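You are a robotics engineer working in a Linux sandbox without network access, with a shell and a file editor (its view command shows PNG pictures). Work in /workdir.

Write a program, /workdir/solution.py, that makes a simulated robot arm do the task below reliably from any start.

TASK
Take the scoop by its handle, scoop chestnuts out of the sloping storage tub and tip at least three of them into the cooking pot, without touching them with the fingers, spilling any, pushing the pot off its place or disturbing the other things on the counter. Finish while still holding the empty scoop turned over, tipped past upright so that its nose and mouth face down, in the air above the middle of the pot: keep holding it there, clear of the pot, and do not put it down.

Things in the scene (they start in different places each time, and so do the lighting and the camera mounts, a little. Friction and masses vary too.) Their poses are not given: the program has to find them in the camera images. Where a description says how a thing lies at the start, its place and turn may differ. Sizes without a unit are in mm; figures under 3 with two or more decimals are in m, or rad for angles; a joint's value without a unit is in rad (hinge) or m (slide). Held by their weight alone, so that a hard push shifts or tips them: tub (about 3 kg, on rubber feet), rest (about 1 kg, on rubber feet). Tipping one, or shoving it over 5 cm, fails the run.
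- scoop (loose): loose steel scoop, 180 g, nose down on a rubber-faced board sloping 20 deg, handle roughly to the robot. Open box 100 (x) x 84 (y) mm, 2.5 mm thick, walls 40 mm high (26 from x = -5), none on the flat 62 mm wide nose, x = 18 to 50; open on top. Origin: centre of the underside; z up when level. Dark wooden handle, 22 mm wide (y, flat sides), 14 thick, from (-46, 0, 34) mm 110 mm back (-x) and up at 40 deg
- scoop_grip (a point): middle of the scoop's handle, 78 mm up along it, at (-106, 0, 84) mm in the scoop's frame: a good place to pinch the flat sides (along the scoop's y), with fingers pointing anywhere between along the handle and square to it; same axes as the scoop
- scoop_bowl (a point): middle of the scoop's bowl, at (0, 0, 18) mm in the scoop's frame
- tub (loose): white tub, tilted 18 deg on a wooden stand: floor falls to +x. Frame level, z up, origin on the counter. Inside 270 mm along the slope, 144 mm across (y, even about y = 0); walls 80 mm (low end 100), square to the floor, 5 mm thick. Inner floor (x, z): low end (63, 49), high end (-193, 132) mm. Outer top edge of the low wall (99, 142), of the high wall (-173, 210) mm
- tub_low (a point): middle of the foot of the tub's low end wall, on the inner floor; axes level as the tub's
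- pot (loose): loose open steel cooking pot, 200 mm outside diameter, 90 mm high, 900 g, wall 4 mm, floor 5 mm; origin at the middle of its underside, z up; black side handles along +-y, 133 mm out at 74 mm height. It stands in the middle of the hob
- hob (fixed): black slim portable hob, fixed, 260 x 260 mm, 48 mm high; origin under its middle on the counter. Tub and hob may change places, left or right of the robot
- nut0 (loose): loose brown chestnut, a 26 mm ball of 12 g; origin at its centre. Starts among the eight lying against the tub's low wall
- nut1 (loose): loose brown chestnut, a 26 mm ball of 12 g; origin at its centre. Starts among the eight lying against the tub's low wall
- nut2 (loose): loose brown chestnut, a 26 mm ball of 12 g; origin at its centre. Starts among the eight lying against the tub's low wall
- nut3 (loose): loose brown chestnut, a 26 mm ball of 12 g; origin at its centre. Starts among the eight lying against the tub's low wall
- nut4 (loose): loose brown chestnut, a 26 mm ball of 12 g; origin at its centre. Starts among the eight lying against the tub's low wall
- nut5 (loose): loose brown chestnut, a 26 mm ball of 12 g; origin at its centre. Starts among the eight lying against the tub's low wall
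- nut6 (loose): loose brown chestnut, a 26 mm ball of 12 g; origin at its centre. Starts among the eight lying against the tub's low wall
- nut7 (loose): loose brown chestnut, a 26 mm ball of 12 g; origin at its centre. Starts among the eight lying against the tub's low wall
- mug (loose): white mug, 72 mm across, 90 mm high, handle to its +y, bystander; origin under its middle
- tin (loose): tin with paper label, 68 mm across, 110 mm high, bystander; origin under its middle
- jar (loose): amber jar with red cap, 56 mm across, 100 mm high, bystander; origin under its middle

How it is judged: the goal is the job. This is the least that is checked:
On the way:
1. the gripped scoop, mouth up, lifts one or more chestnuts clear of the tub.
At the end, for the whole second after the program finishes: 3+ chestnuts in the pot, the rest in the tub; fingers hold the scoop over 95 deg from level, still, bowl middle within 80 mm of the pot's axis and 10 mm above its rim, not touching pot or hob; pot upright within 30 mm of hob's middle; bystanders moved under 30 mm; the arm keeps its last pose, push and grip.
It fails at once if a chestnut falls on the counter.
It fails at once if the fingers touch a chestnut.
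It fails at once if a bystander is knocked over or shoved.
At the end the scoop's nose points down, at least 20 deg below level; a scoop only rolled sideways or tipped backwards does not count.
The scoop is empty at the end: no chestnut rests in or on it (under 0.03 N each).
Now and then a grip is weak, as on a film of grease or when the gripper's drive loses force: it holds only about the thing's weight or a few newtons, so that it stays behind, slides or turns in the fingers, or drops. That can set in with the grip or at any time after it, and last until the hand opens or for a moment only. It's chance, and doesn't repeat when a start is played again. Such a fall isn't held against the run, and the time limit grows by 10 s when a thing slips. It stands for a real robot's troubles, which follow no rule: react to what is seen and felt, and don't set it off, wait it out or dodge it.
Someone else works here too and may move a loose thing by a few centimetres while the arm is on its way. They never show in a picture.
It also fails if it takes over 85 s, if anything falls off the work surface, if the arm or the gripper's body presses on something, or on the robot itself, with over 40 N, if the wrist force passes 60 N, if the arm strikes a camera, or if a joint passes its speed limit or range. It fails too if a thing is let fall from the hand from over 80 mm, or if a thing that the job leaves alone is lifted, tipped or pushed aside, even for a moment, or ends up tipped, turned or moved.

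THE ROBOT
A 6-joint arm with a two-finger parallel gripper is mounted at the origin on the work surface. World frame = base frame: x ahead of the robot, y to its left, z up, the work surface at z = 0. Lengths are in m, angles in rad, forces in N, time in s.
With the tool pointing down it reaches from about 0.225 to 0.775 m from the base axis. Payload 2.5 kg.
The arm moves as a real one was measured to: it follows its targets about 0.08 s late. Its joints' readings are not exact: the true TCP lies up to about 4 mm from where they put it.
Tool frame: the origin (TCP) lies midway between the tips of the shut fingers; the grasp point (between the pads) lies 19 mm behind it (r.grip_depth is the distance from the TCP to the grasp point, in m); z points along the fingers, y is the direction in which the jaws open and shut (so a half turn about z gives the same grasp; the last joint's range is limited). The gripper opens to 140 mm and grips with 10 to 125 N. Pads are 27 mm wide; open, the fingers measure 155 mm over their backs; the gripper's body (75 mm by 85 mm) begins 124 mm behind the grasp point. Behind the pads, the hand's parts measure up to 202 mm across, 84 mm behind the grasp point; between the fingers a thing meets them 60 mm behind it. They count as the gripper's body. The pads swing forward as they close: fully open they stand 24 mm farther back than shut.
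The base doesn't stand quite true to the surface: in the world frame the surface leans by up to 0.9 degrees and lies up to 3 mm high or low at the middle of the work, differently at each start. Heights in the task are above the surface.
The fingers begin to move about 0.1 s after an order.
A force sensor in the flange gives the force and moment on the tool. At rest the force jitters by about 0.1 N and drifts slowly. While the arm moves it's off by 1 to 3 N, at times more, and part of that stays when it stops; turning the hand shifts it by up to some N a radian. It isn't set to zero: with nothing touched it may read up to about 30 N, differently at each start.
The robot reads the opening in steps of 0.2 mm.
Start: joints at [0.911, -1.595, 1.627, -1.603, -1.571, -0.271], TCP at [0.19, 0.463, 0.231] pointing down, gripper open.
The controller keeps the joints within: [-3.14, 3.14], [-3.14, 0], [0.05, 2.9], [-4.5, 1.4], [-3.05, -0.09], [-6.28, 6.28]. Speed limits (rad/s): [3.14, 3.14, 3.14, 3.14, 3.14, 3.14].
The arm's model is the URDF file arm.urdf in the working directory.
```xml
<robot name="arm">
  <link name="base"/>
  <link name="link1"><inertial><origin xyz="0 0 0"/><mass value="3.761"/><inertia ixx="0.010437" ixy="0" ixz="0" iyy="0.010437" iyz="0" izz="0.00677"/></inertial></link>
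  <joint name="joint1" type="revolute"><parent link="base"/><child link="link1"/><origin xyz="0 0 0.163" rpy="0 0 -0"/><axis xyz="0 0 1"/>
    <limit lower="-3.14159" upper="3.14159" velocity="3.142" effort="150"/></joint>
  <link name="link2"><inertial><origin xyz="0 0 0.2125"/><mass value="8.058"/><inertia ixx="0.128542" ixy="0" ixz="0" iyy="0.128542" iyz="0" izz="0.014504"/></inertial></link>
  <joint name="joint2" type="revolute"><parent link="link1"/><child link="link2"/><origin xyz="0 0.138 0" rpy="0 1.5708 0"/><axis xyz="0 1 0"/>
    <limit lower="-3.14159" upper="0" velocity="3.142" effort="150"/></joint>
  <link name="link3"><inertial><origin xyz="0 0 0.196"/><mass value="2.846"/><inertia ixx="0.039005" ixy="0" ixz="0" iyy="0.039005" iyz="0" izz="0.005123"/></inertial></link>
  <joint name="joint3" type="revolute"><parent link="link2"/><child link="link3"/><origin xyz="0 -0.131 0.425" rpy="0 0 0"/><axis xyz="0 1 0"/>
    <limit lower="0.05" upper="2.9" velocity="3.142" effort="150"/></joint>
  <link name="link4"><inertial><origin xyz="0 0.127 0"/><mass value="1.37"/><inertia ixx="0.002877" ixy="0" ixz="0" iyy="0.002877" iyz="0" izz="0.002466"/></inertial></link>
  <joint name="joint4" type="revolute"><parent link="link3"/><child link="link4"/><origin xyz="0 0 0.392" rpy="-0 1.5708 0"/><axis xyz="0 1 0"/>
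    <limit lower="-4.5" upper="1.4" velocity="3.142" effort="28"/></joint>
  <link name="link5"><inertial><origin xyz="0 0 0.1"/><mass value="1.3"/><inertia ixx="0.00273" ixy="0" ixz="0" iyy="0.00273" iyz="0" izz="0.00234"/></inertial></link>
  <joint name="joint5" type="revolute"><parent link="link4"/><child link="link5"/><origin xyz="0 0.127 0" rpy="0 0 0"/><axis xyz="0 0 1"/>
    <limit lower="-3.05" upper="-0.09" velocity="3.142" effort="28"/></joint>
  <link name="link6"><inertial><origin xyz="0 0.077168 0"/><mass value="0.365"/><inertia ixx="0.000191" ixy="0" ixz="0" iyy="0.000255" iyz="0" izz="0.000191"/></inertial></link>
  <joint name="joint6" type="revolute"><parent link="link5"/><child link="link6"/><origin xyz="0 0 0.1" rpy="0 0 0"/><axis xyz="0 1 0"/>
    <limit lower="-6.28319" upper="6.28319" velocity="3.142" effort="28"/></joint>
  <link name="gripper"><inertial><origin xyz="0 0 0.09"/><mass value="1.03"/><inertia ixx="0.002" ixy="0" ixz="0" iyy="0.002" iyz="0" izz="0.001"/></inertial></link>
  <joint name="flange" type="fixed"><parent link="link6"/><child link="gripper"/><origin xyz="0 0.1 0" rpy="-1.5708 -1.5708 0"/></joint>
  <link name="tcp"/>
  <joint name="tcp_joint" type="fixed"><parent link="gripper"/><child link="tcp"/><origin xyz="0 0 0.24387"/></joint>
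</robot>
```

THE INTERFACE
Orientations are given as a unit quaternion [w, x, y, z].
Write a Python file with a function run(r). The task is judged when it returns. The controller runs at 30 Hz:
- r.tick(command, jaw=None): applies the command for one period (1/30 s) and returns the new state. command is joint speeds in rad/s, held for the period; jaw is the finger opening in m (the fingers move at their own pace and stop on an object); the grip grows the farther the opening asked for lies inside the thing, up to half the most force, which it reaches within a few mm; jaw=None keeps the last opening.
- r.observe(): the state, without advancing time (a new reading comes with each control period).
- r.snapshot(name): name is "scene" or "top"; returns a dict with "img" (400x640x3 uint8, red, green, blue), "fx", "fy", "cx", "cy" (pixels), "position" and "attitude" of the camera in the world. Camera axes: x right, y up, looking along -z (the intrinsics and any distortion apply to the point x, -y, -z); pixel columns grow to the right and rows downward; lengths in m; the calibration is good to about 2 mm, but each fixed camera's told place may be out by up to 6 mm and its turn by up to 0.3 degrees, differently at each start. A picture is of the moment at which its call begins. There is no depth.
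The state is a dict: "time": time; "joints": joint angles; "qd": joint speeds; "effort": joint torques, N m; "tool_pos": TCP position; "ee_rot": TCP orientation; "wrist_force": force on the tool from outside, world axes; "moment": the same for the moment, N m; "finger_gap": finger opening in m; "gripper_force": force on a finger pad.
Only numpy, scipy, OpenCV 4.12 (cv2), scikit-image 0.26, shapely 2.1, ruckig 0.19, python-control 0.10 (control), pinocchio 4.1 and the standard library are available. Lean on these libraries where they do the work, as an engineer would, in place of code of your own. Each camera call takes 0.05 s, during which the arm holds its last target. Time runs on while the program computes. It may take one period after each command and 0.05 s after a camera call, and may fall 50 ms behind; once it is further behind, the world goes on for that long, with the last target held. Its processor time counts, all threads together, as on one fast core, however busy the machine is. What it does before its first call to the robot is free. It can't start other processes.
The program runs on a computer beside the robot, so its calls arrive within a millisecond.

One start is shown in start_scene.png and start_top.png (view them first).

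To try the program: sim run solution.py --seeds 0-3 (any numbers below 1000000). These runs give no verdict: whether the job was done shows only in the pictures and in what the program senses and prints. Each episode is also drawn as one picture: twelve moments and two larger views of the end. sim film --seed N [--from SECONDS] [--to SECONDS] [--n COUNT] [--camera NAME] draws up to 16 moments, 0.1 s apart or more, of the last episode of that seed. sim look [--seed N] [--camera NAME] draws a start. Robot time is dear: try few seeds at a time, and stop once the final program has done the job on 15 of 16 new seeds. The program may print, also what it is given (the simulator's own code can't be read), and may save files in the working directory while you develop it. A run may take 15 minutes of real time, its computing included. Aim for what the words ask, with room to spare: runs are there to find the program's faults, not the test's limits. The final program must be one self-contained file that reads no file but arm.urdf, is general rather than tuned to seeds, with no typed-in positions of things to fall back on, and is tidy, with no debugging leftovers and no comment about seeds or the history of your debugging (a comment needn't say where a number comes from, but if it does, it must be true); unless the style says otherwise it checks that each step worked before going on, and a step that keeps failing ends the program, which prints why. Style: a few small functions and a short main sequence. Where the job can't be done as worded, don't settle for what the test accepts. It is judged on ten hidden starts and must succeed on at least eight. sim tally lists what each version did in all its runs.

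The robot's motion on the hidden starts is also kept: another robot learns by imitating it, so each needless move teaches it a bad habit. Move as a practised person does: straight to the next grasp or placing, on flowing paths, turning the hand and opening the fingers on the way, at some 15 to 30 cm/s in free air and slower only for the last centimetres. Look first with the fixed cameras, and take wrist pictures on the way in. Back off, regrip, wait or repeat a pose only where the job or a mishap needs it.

View /workdir/start_scene.png

View /workdir/start_top.png

```bash
cd /workdir; ls -la; sim --help; sim run --help; sim look --help; sim film --help; nproc; python -V; python -c "import matplotlib; print('mpl')"
```

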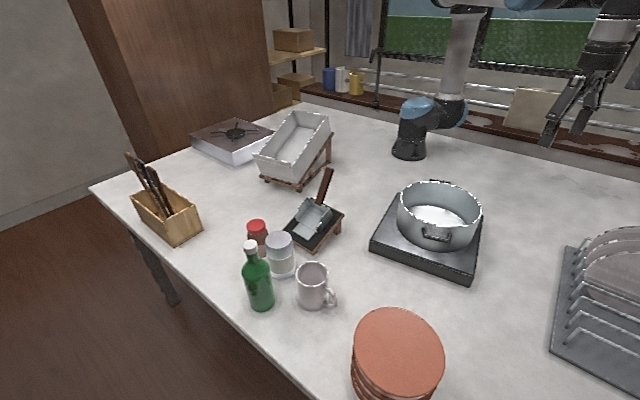

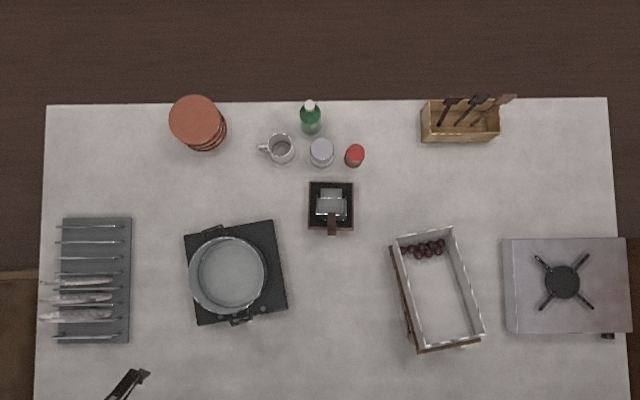

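```text
total 700
drwxr-xr-x  3 agent agent   4096 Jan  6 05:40 .
drwxr-xr-x 23 root  root    4096 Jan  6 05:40 ..
-rw-r--r--  1 agent agent   2854 Jan  1  1970 arm.urdf
drwxr-xr-x  2 agent agent   4096 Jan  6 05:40 pics
-rw-r--r--  1 agent agent 374116 Jan  1  1970 start_scene.png
-rw-r--r--  1 agent agent 322567 Jan  1  1970 start_top.png
usage: sim [-h] {run,look,film,tally} ...

positional arguments:
  {run,look,film,tally}

options:
  -h, --help            show this help message and exit
usage: sim run [-h] [--seeds SEEDS] [--film] program

positional arguments:
  program

options:
  -h, --help     show this help message and exit
  --seeds SEEDS
  --film
usage: sim look [-h] [--seed SEED] [--camera CAMERA]

options:
  -h, --help       show this help message and exit
  --seed SEED
  --camera CAMERA
usage: sim film [-h] [--seed SEED] [--from START] [--to STOP] [--n N]
                [--camera CAMERA]

options:
  -h, --help       show this help message and exit
  --seed SEED
  --from START
  --to STOP
  --n N
  --camera CAMERA
4
Python 3.13.15
mpl
```

```bash
cd /workdir; mkdir -p data; cat > cap.py <<'E'
import pickle, os, numpy as np
def run(r):
    d={n:r.snapshot(n) for n in ("top","scene")}
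    d['top2']=r.snapshot('top')
    d['state']=r.observe()
    k=len(os.listdir('data'))
    pickle.dump(d,open('data/c_%.6f.pkl'%d['top']['position'][0],'wb'))
    for n in ("top","scene"): print({k:v for k,v in d[n].items() if k!='img'})
    print(d['state'], r.grip_depth, [a for a in dir(r) if not a.startswith('_')])
E
time sim run cap.py --seeds 0-1; ls data pics; sim look --seed 2; sim tally
```

```text
seed 0: ran (1.45 s)
  peaks (forces smoothed over 0.04 s; joint_speed as a share of its limit): {'wrist_N': 0.02, 'joint_speed': 0.0}
  printed:
    {'fx': 432.19530337144005, 'fy': 432.19530337144005, 'cx': 318.26498078379655, 'cy': 205.08692233340767, 'position': array([0.52402412, 0.00142095, 1.27356577]), 'attitude': array([ 0.70955327,  0.04531314, -0.03884857, -0.70211941])}
    {'fx': 285.0105030196112, 'fy': 285.0105030196112, 'cx': 317.9712438265529, 'cy': 200.64665505641338, 'position': array([1.1405326 , 0.37389337, 0.60635548]), 'attitude': array([0.39574303, 0.19541577, 0.38249524, 0.81172503])}
    {'time': 0.15, 'joints': array([ 0.910692, -1.5945  ,  1.6272  , -1.6035  , -1.5708  , -0.271296]), 'qd': array([ 0.00030123, -0.00040631, -0.00047423, -0.00024455,  0.0009235 ,
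           -0.00047822]), 'effort': array([  0.04917711, -22.8933914 , -23.72986677,  -2.61310344,
            -0.03133831,  -0.02814251]), 'tool_pos': array([0.18954009, 0.46269105, 0.23119886]), 'ee_rot': array([1.16633536e-06, 8.30387246e-01, 5.57186703e-01, 2.32074981e-06]), 'wrist_force': array([ 2.88329964,  5.48785666, -9.06143643]), 'moment': array([ 0.14694733, -0.1734097 , -0.06382304]), 'gripper_force': 0.0, 'finger_gap': 0.139932} 0.0188 ['MotionError', 'grip_depth', 'observe', 'snapshot', 'tick']
seed 1: ran (1.45 s)
  peaks (forces smoothed over 0.04 s; joint_speed as a share of its limit): {'wrist_N': 0.02, 'joint_speed': 0.0}
  printed:
    {'fx': 432.19530337144005, 'fy': 432.19530337144005, 'cx': 318.26498078379655, 'cy': 205.08692233340767, 'position': array([0.53861823, 0.03375928, 1.25433279]), 'attitude': array([ 0.71160599,  0.03009812, -0.04812425, -0.70028214])}
    {'fx': 285.0105030196112, 'fy': 285.0105030196112, 'cx': 317.9712438265529, 'cy': 200.64665505641338, 'position': array([1.13195479, 0.40018392, 0.59502858]), 'attitude': array([0.38058289, 0.17433375, 0.38790946, 0.82115203])}
    {'time': 0.15, 'joints': array([ 0.910704, -1.5945  ,  1.6272  , -1.6035  , -1.570812, -0.271296]), 'qd': array([-7.26732697e-04, -6.61358467e-04, -9.61418227e-05, -1.05636236e-03,
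           -5.16952444e-04,  5.60824996e-04]), 'effort': array([-3.98563925e-01, -2.23193216e+01, -2.37002904e+01, -2.63766243e+00,
           -1.53213834e-02,  5.18878080e-02]), 'tool_pos': array([0.1895378 , 0.46269079, 0.23119886]), 'ee_rot': array([6.86229237e-06, 8.30383903e-01, 5.57191685e-01, 4.20647025e-06]), 'wrist_force': array([ 0.8465686 , -5.30122302, -2.30978267]), 'moment': array([-0.06092936,  0.02572152, -0.07127849]), 'gripper_force': 0.0, 'finger_gap': 0.139932} 0.0188 ['MotionError', 'grip_depth', 'observe', 'snapshot', 'tick']
2 run
data:
c_0.524024.pkl
c_0.538618.pkl

pics:
picture: /workdir/pics/look_1.png
version 1, cap.py: 2 runs, on seeds 0-1; peak wrist force 0 N, highest fall 0 mm, largest shift of a thing to be left alone 0 mm
The program as it stands hasn't run.

real	0m3.565s
user	0m0.023s
sys	0m0.011s
```

```bash
cd /workdir; cat > cap.py <<'E'
import pickle
def run(r):
    d={n:r.snapshot(n) for n in ("top","scene")}
    d['top2']=r.snapshot('top'); d['scene2']=r.snapshot('scene')
    pickle.dump(d,open('data/c_%.6f.pkl'%d['top']['position'][0],'wb'))
    print('c_%.6f.pkl'%d['top']['position'][0])
E
sim run cap.py --seeds 2-11 | grep -E "seed|c_" ; ls data pics
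```

View /workdir/pics/look_1.png

```text
seed 2: ran (1.5 s)
    c_0.517552.pkl
seed 3: ran (1.5 s)
    c_0.530645.pkl
seed 4: ran (1.5 s)
    c_0.551011.pkl
seed 5: ran (1.5 s)
    c_0.527249.pkl
seed 6: ran (1.5 s)
    c_0.532089.pkl
seed 7: ran (1.5 s)
    c_0.499047.pkl
seed 8: ran (1.5 s)
    c_0.529746.pkl
seed 9: ran (1.5 s)
    c_0.550593.pkl
seed 10: ran (1.5 s)
    c_0.532399.pkl
seed 11: ran (1.5 s)
    c_0.526911.pkl
data:
c_0.499047.pkl
c_0.517552.pkl
c_0.524024.pkl
c_0.526911.pkl
c_0.527249.pkl
c_0.529746.pkl
c_0.530645.pkl
c_0.532089.pkl
c_0.532399.pkl
c_0.538618.pkl
c_0.550593.pkl
c_0.551011.pkl

pics:
look_1.png
```

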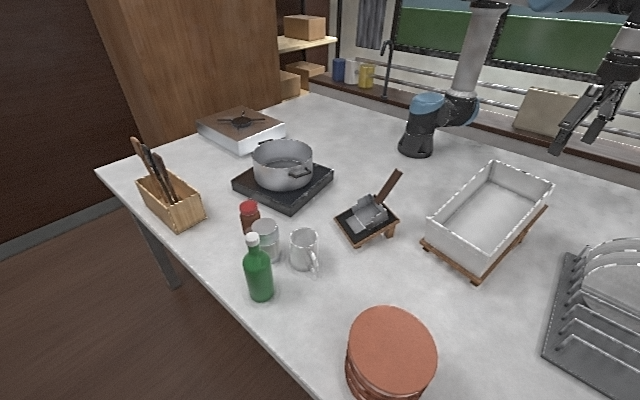

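```bash
cd /workdir/data; i=0; for f in 0.524024 0.538618 0.517552 0.530645 0.551011 0.527249 0.532089 0.499047 0.529746 0.550593 0.532399 0.526911; do mv c_$f.pkl s$i.pkl; i=$((i+1)); done; cd ..; cat > mont.py <<'E'
import pickle,cv2,numpy as np
D=[pickle.load(open(f'data/s{i}.pkl','rb')) for i in range(12)]
for n in('top','scene'):
    im=np.vstack([np.hstack([D[3*j+i][n]['img'] for i in range(3)]) for j in range(4)])
    cv2.imwrite(f'pics/m_{n}.png',im[...,::-1])
E
python mont.py; ls data
```

View /workdir/pics/m_top.png

View /workdir/pics/m_scene.png

```text
s0.pkl
s1.pkl
s10.pkl
s11.pkl
s2.pkl
s3.pkl
s4.pkl
s5.pkl
s6.pkl
s7.pkl
s8.pkl
s9.pkl
```

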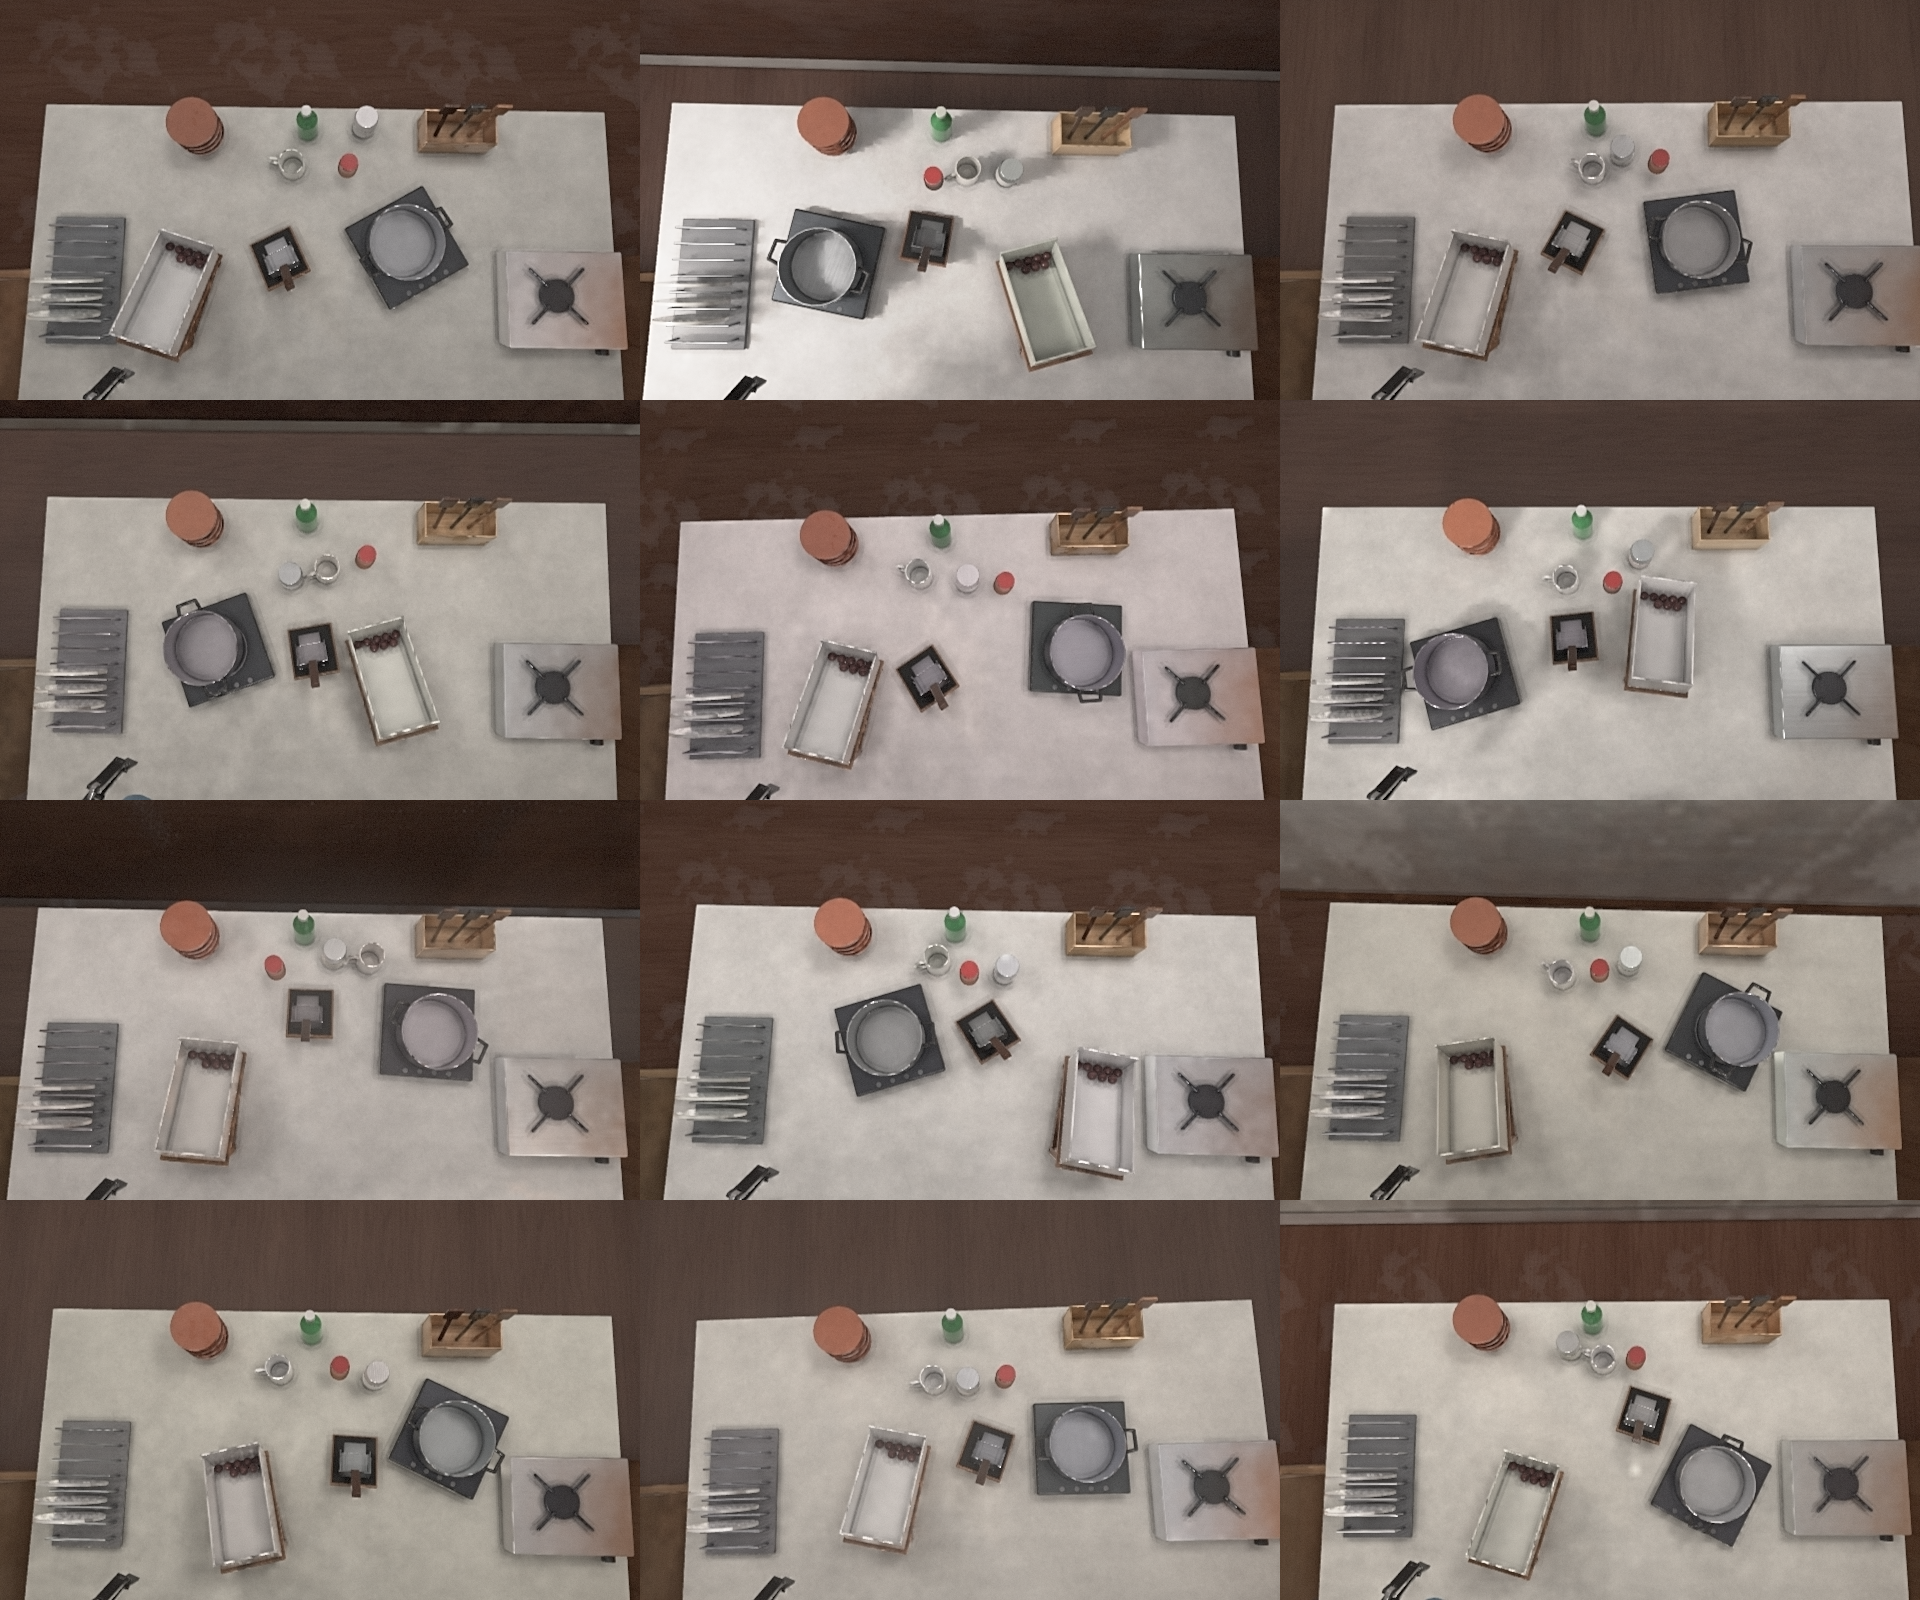

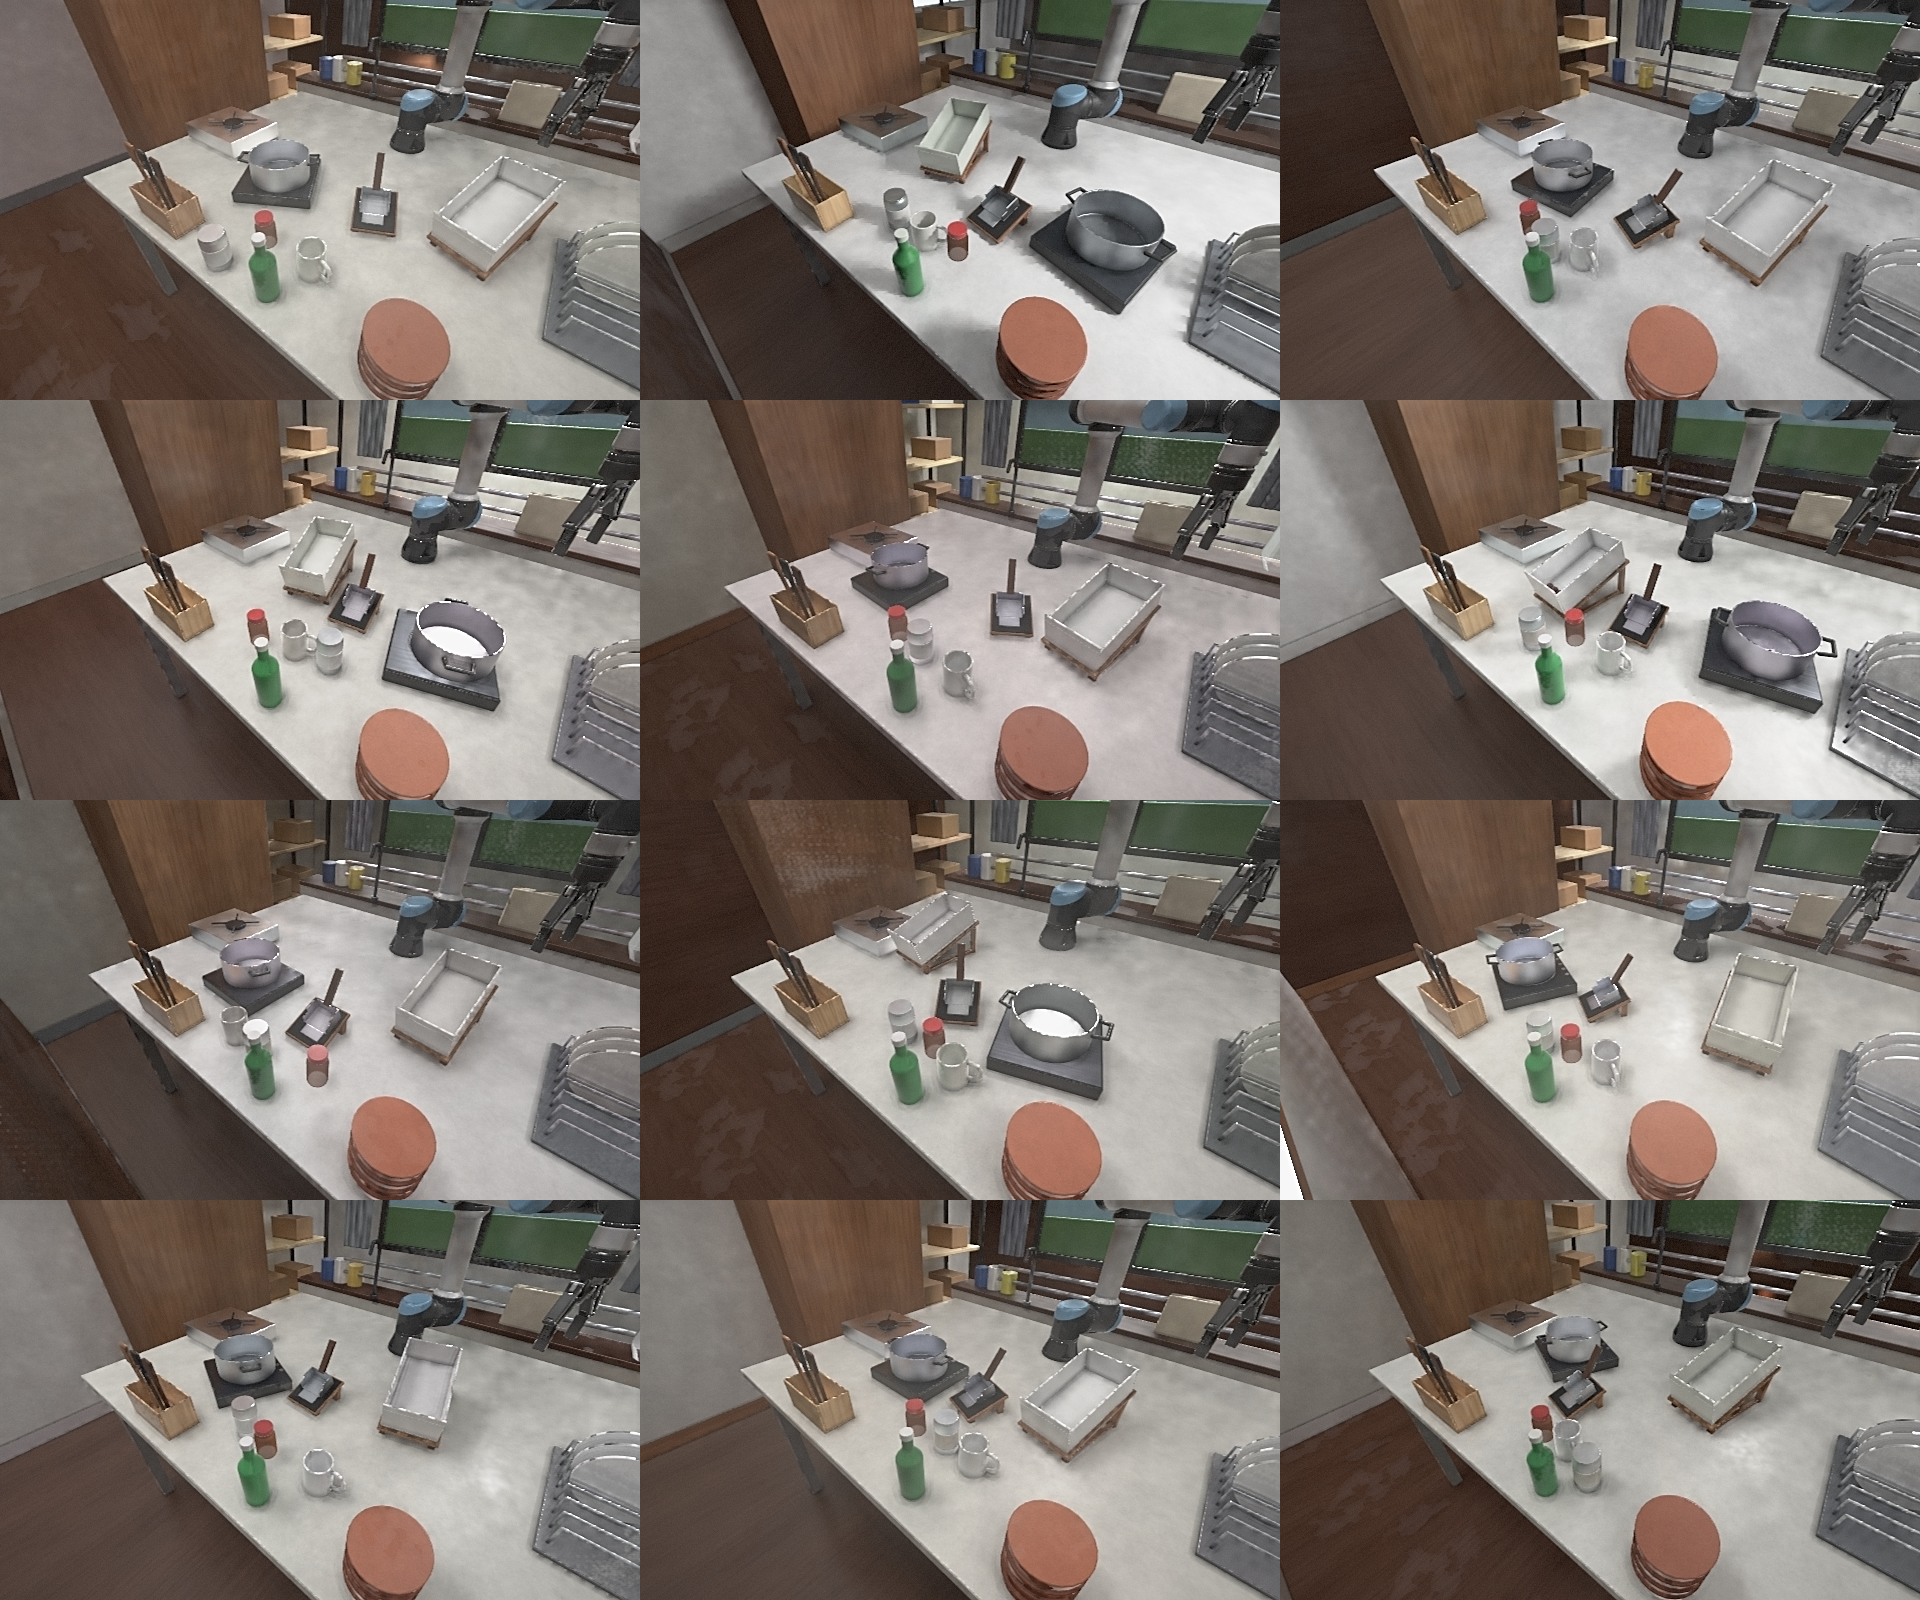

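```bash
cd /workdir; cat > z.py <<'E'
import pickle,cv2,numpy as np
D=[pickle.load(open(f'data/s{i}.pkl','rb')) for i in range(12)]
def c(i,n,x,y,h,s=480):
    im=cv2.copyMakeBorder(D[i][n]['img'],100,100,100,100,0)
    return cv2.resize(im[y+100-h:y+100+h,x+100-h:x+100+h],(s,s),interpolation=cv2.INTER_CUBIC)
a=np.hstack([c(0,'top',280,260,40),c(0,'scene',375,195,48),c(2,'top',293,243,40),c(2,'scene',370,208,48)])
b=np.hstack([c(0,'top',165,295,80),c(0,'scene',497,220,80),c(1,'top',405,303,80),c(1,'scene',315,140,60)])
e=np.hstack([c(0,'top',405,245,70),c(0,'scene',280,170,60),c(1,'top',188,263,70),c(1,'scene',465,243,80)])
cv2.imwrite('pics/z.png',np.vstack([a,b,e])[...,::-1])
E
python z.py; python -c "import mujoco" ; pip list 2>/dev/null
```

View /workdir/pics/z.png

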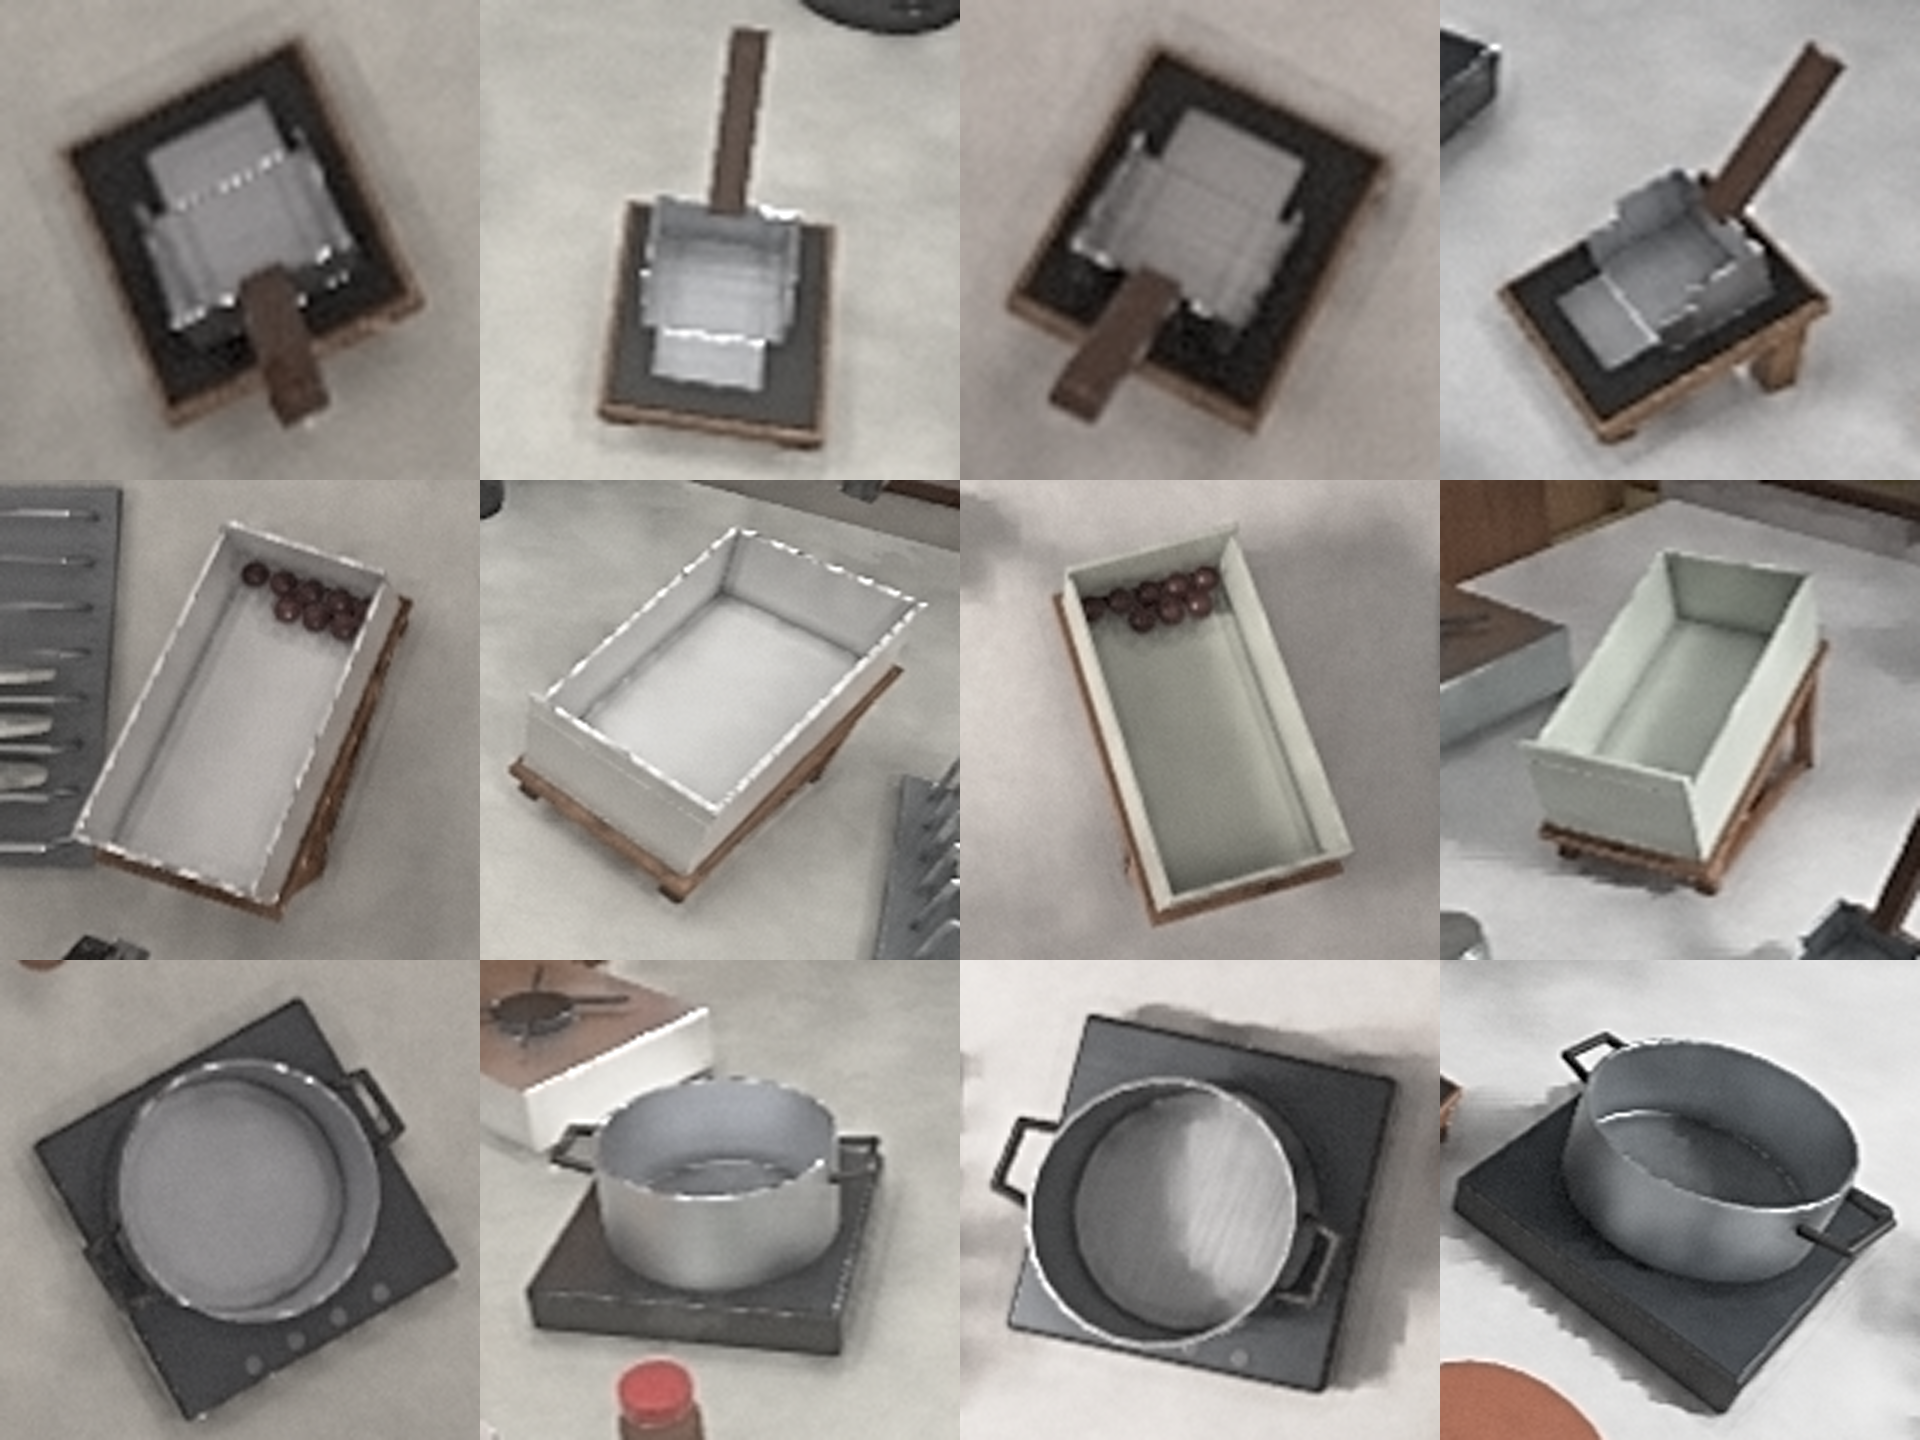

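```bash
cd /workdir; cat > col.py <<'E'
import pickle,cv2,numpy as np
D=[pickle.load(open(f'data/s{i}.pkl','rb')) for i in range(12)]
def p(l,i,n,x,y):
    im=cv2.GaussianBlur(D[i][n]['img'],(0,0),0.8); c=im[y,x].astype(float); L=np.log(c+8)
    print(l,i,n,c,'r-g %.2f g-b %.2f'%(L[0]-L[1],L[1]-L[2]))
for a in [(0,'top',287,277),(0,'scene',379,170),(2,'top',278,261),(2,'scene',390,181),(1,'top',283,261),(1,'scene',375,175),(4,'top',298,297),(4,'scene',371,172),(5,'top',292,257),(5,'scene',375,178),(6,'top',305,231),(6,'scene',335,183),(9,'top',356,284),(9,'scene',328,152)]: p('handle',*a)
for a in [(0,'top',170,246),(0,'top',181,259),(0,'top',191,261),(1,'top',395,268),(1,'top',385,262),(4,'top',200,265),(4,'top',212,262),(5,'top',385,201),(5,'top',376,203),(9,'top',240,268),(9,'top',232,270)]: p('nut',*a)
for a in [(0,'top',140,347),(0,'top',200,305),(0,'scene',455,258),(0,'top',460,140),(0,'top',190,120),(0,'top',348,163),(0,'top',300,50)]: p('wood',*a)
E
python col.py
```

```text
handle 0 top [76. 61. 54.] r-g 0.20 g-b 0.11
handle 0 scene [96. 83. 76.] r-g 0.13 g-b 0.08
handle 2 top [74. 59. 51.] r-g 0.20 g-b 0.13
handle 2 scene [74. 58. 51.] r-g 0.22 g-b 0.11
handle 1 top [66. 56. 52.] r-g 0.15 g-b 0.06
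handle 1 scene [67. 55. 50.] r-g 0.17 g-b 0.08
handle 4 top [85. 68. 62.] r-g 0.20 g-b 0.08
handle 4 scene [86. 72. 67.] r-g 0.16 g-b 0.06
handle 5 top [69. 56. 50.] r-g 0.18 g-b 0.10
handle 5 scene [62. 50. 43.] r-g 0.19 g-b 0.13
handle 6 top [90. 79. 73.] r-g 0.12 g-b 0.07
handle 6 scene [82. 70. 66.] r-g 0.14 g-b 0.05
handle 9 top [74. 56. 48.] r-g 0.25 g-b 0.13
handle 9 scene [80. 63. 56.] r-g 0.21 g-b 0.10
nut 0 top [55. 43. 42.] r-g 0.21 g-b 0.02
nut 0 top [100.  82.  80.] r-g 0.18 g-b 0.02
nut 0 top [63. 47. 46.] r-g 0.26 g-b 0.02
nut 1 top [78. 61. 58.] r-g 0.22 g-b 0.04
nut 1 top [45. 34. 32.] r-g 0.23 g-b 0.05
nut 4 top [82. 66. 65.] r-g 0.20 g-b 0.01
nut 4 top [71. 55. 54.] r-g 0.23 g-b 0.02
nut 5 top [55. 39. 38.] r-g 0.29 g-b 0.02
nut 5 top [78. 59. 58.] r-g 0.25 g-b 0.02
nut 9 top [69. 51. 49.] r-g 0.27 g-b 0.03
nut 9 top [71. 52. 51.] r-g 0.28 g-b 0.02
wood 0 top [74. 60. 52.] r-g 0.19 g-b 0.13
wood 0 top [87. 67. 54.] r-g 0.24 g-b 0.19
wood 0 scene [113.  96.  85.] r-g 0.15 g-b 0.11
wood 0 top [142. 114.  93.] r-g 0.21 g-b 0.19
wood 0 top [136.  92.  77.] r-g 0.36 g-b 0.16
wood 0 top [162.  84.  83.] r-g 0.61 g-b 0.01
wood 0 top [72. 52. 42.] r-g 0.29 g-b 0.18
```

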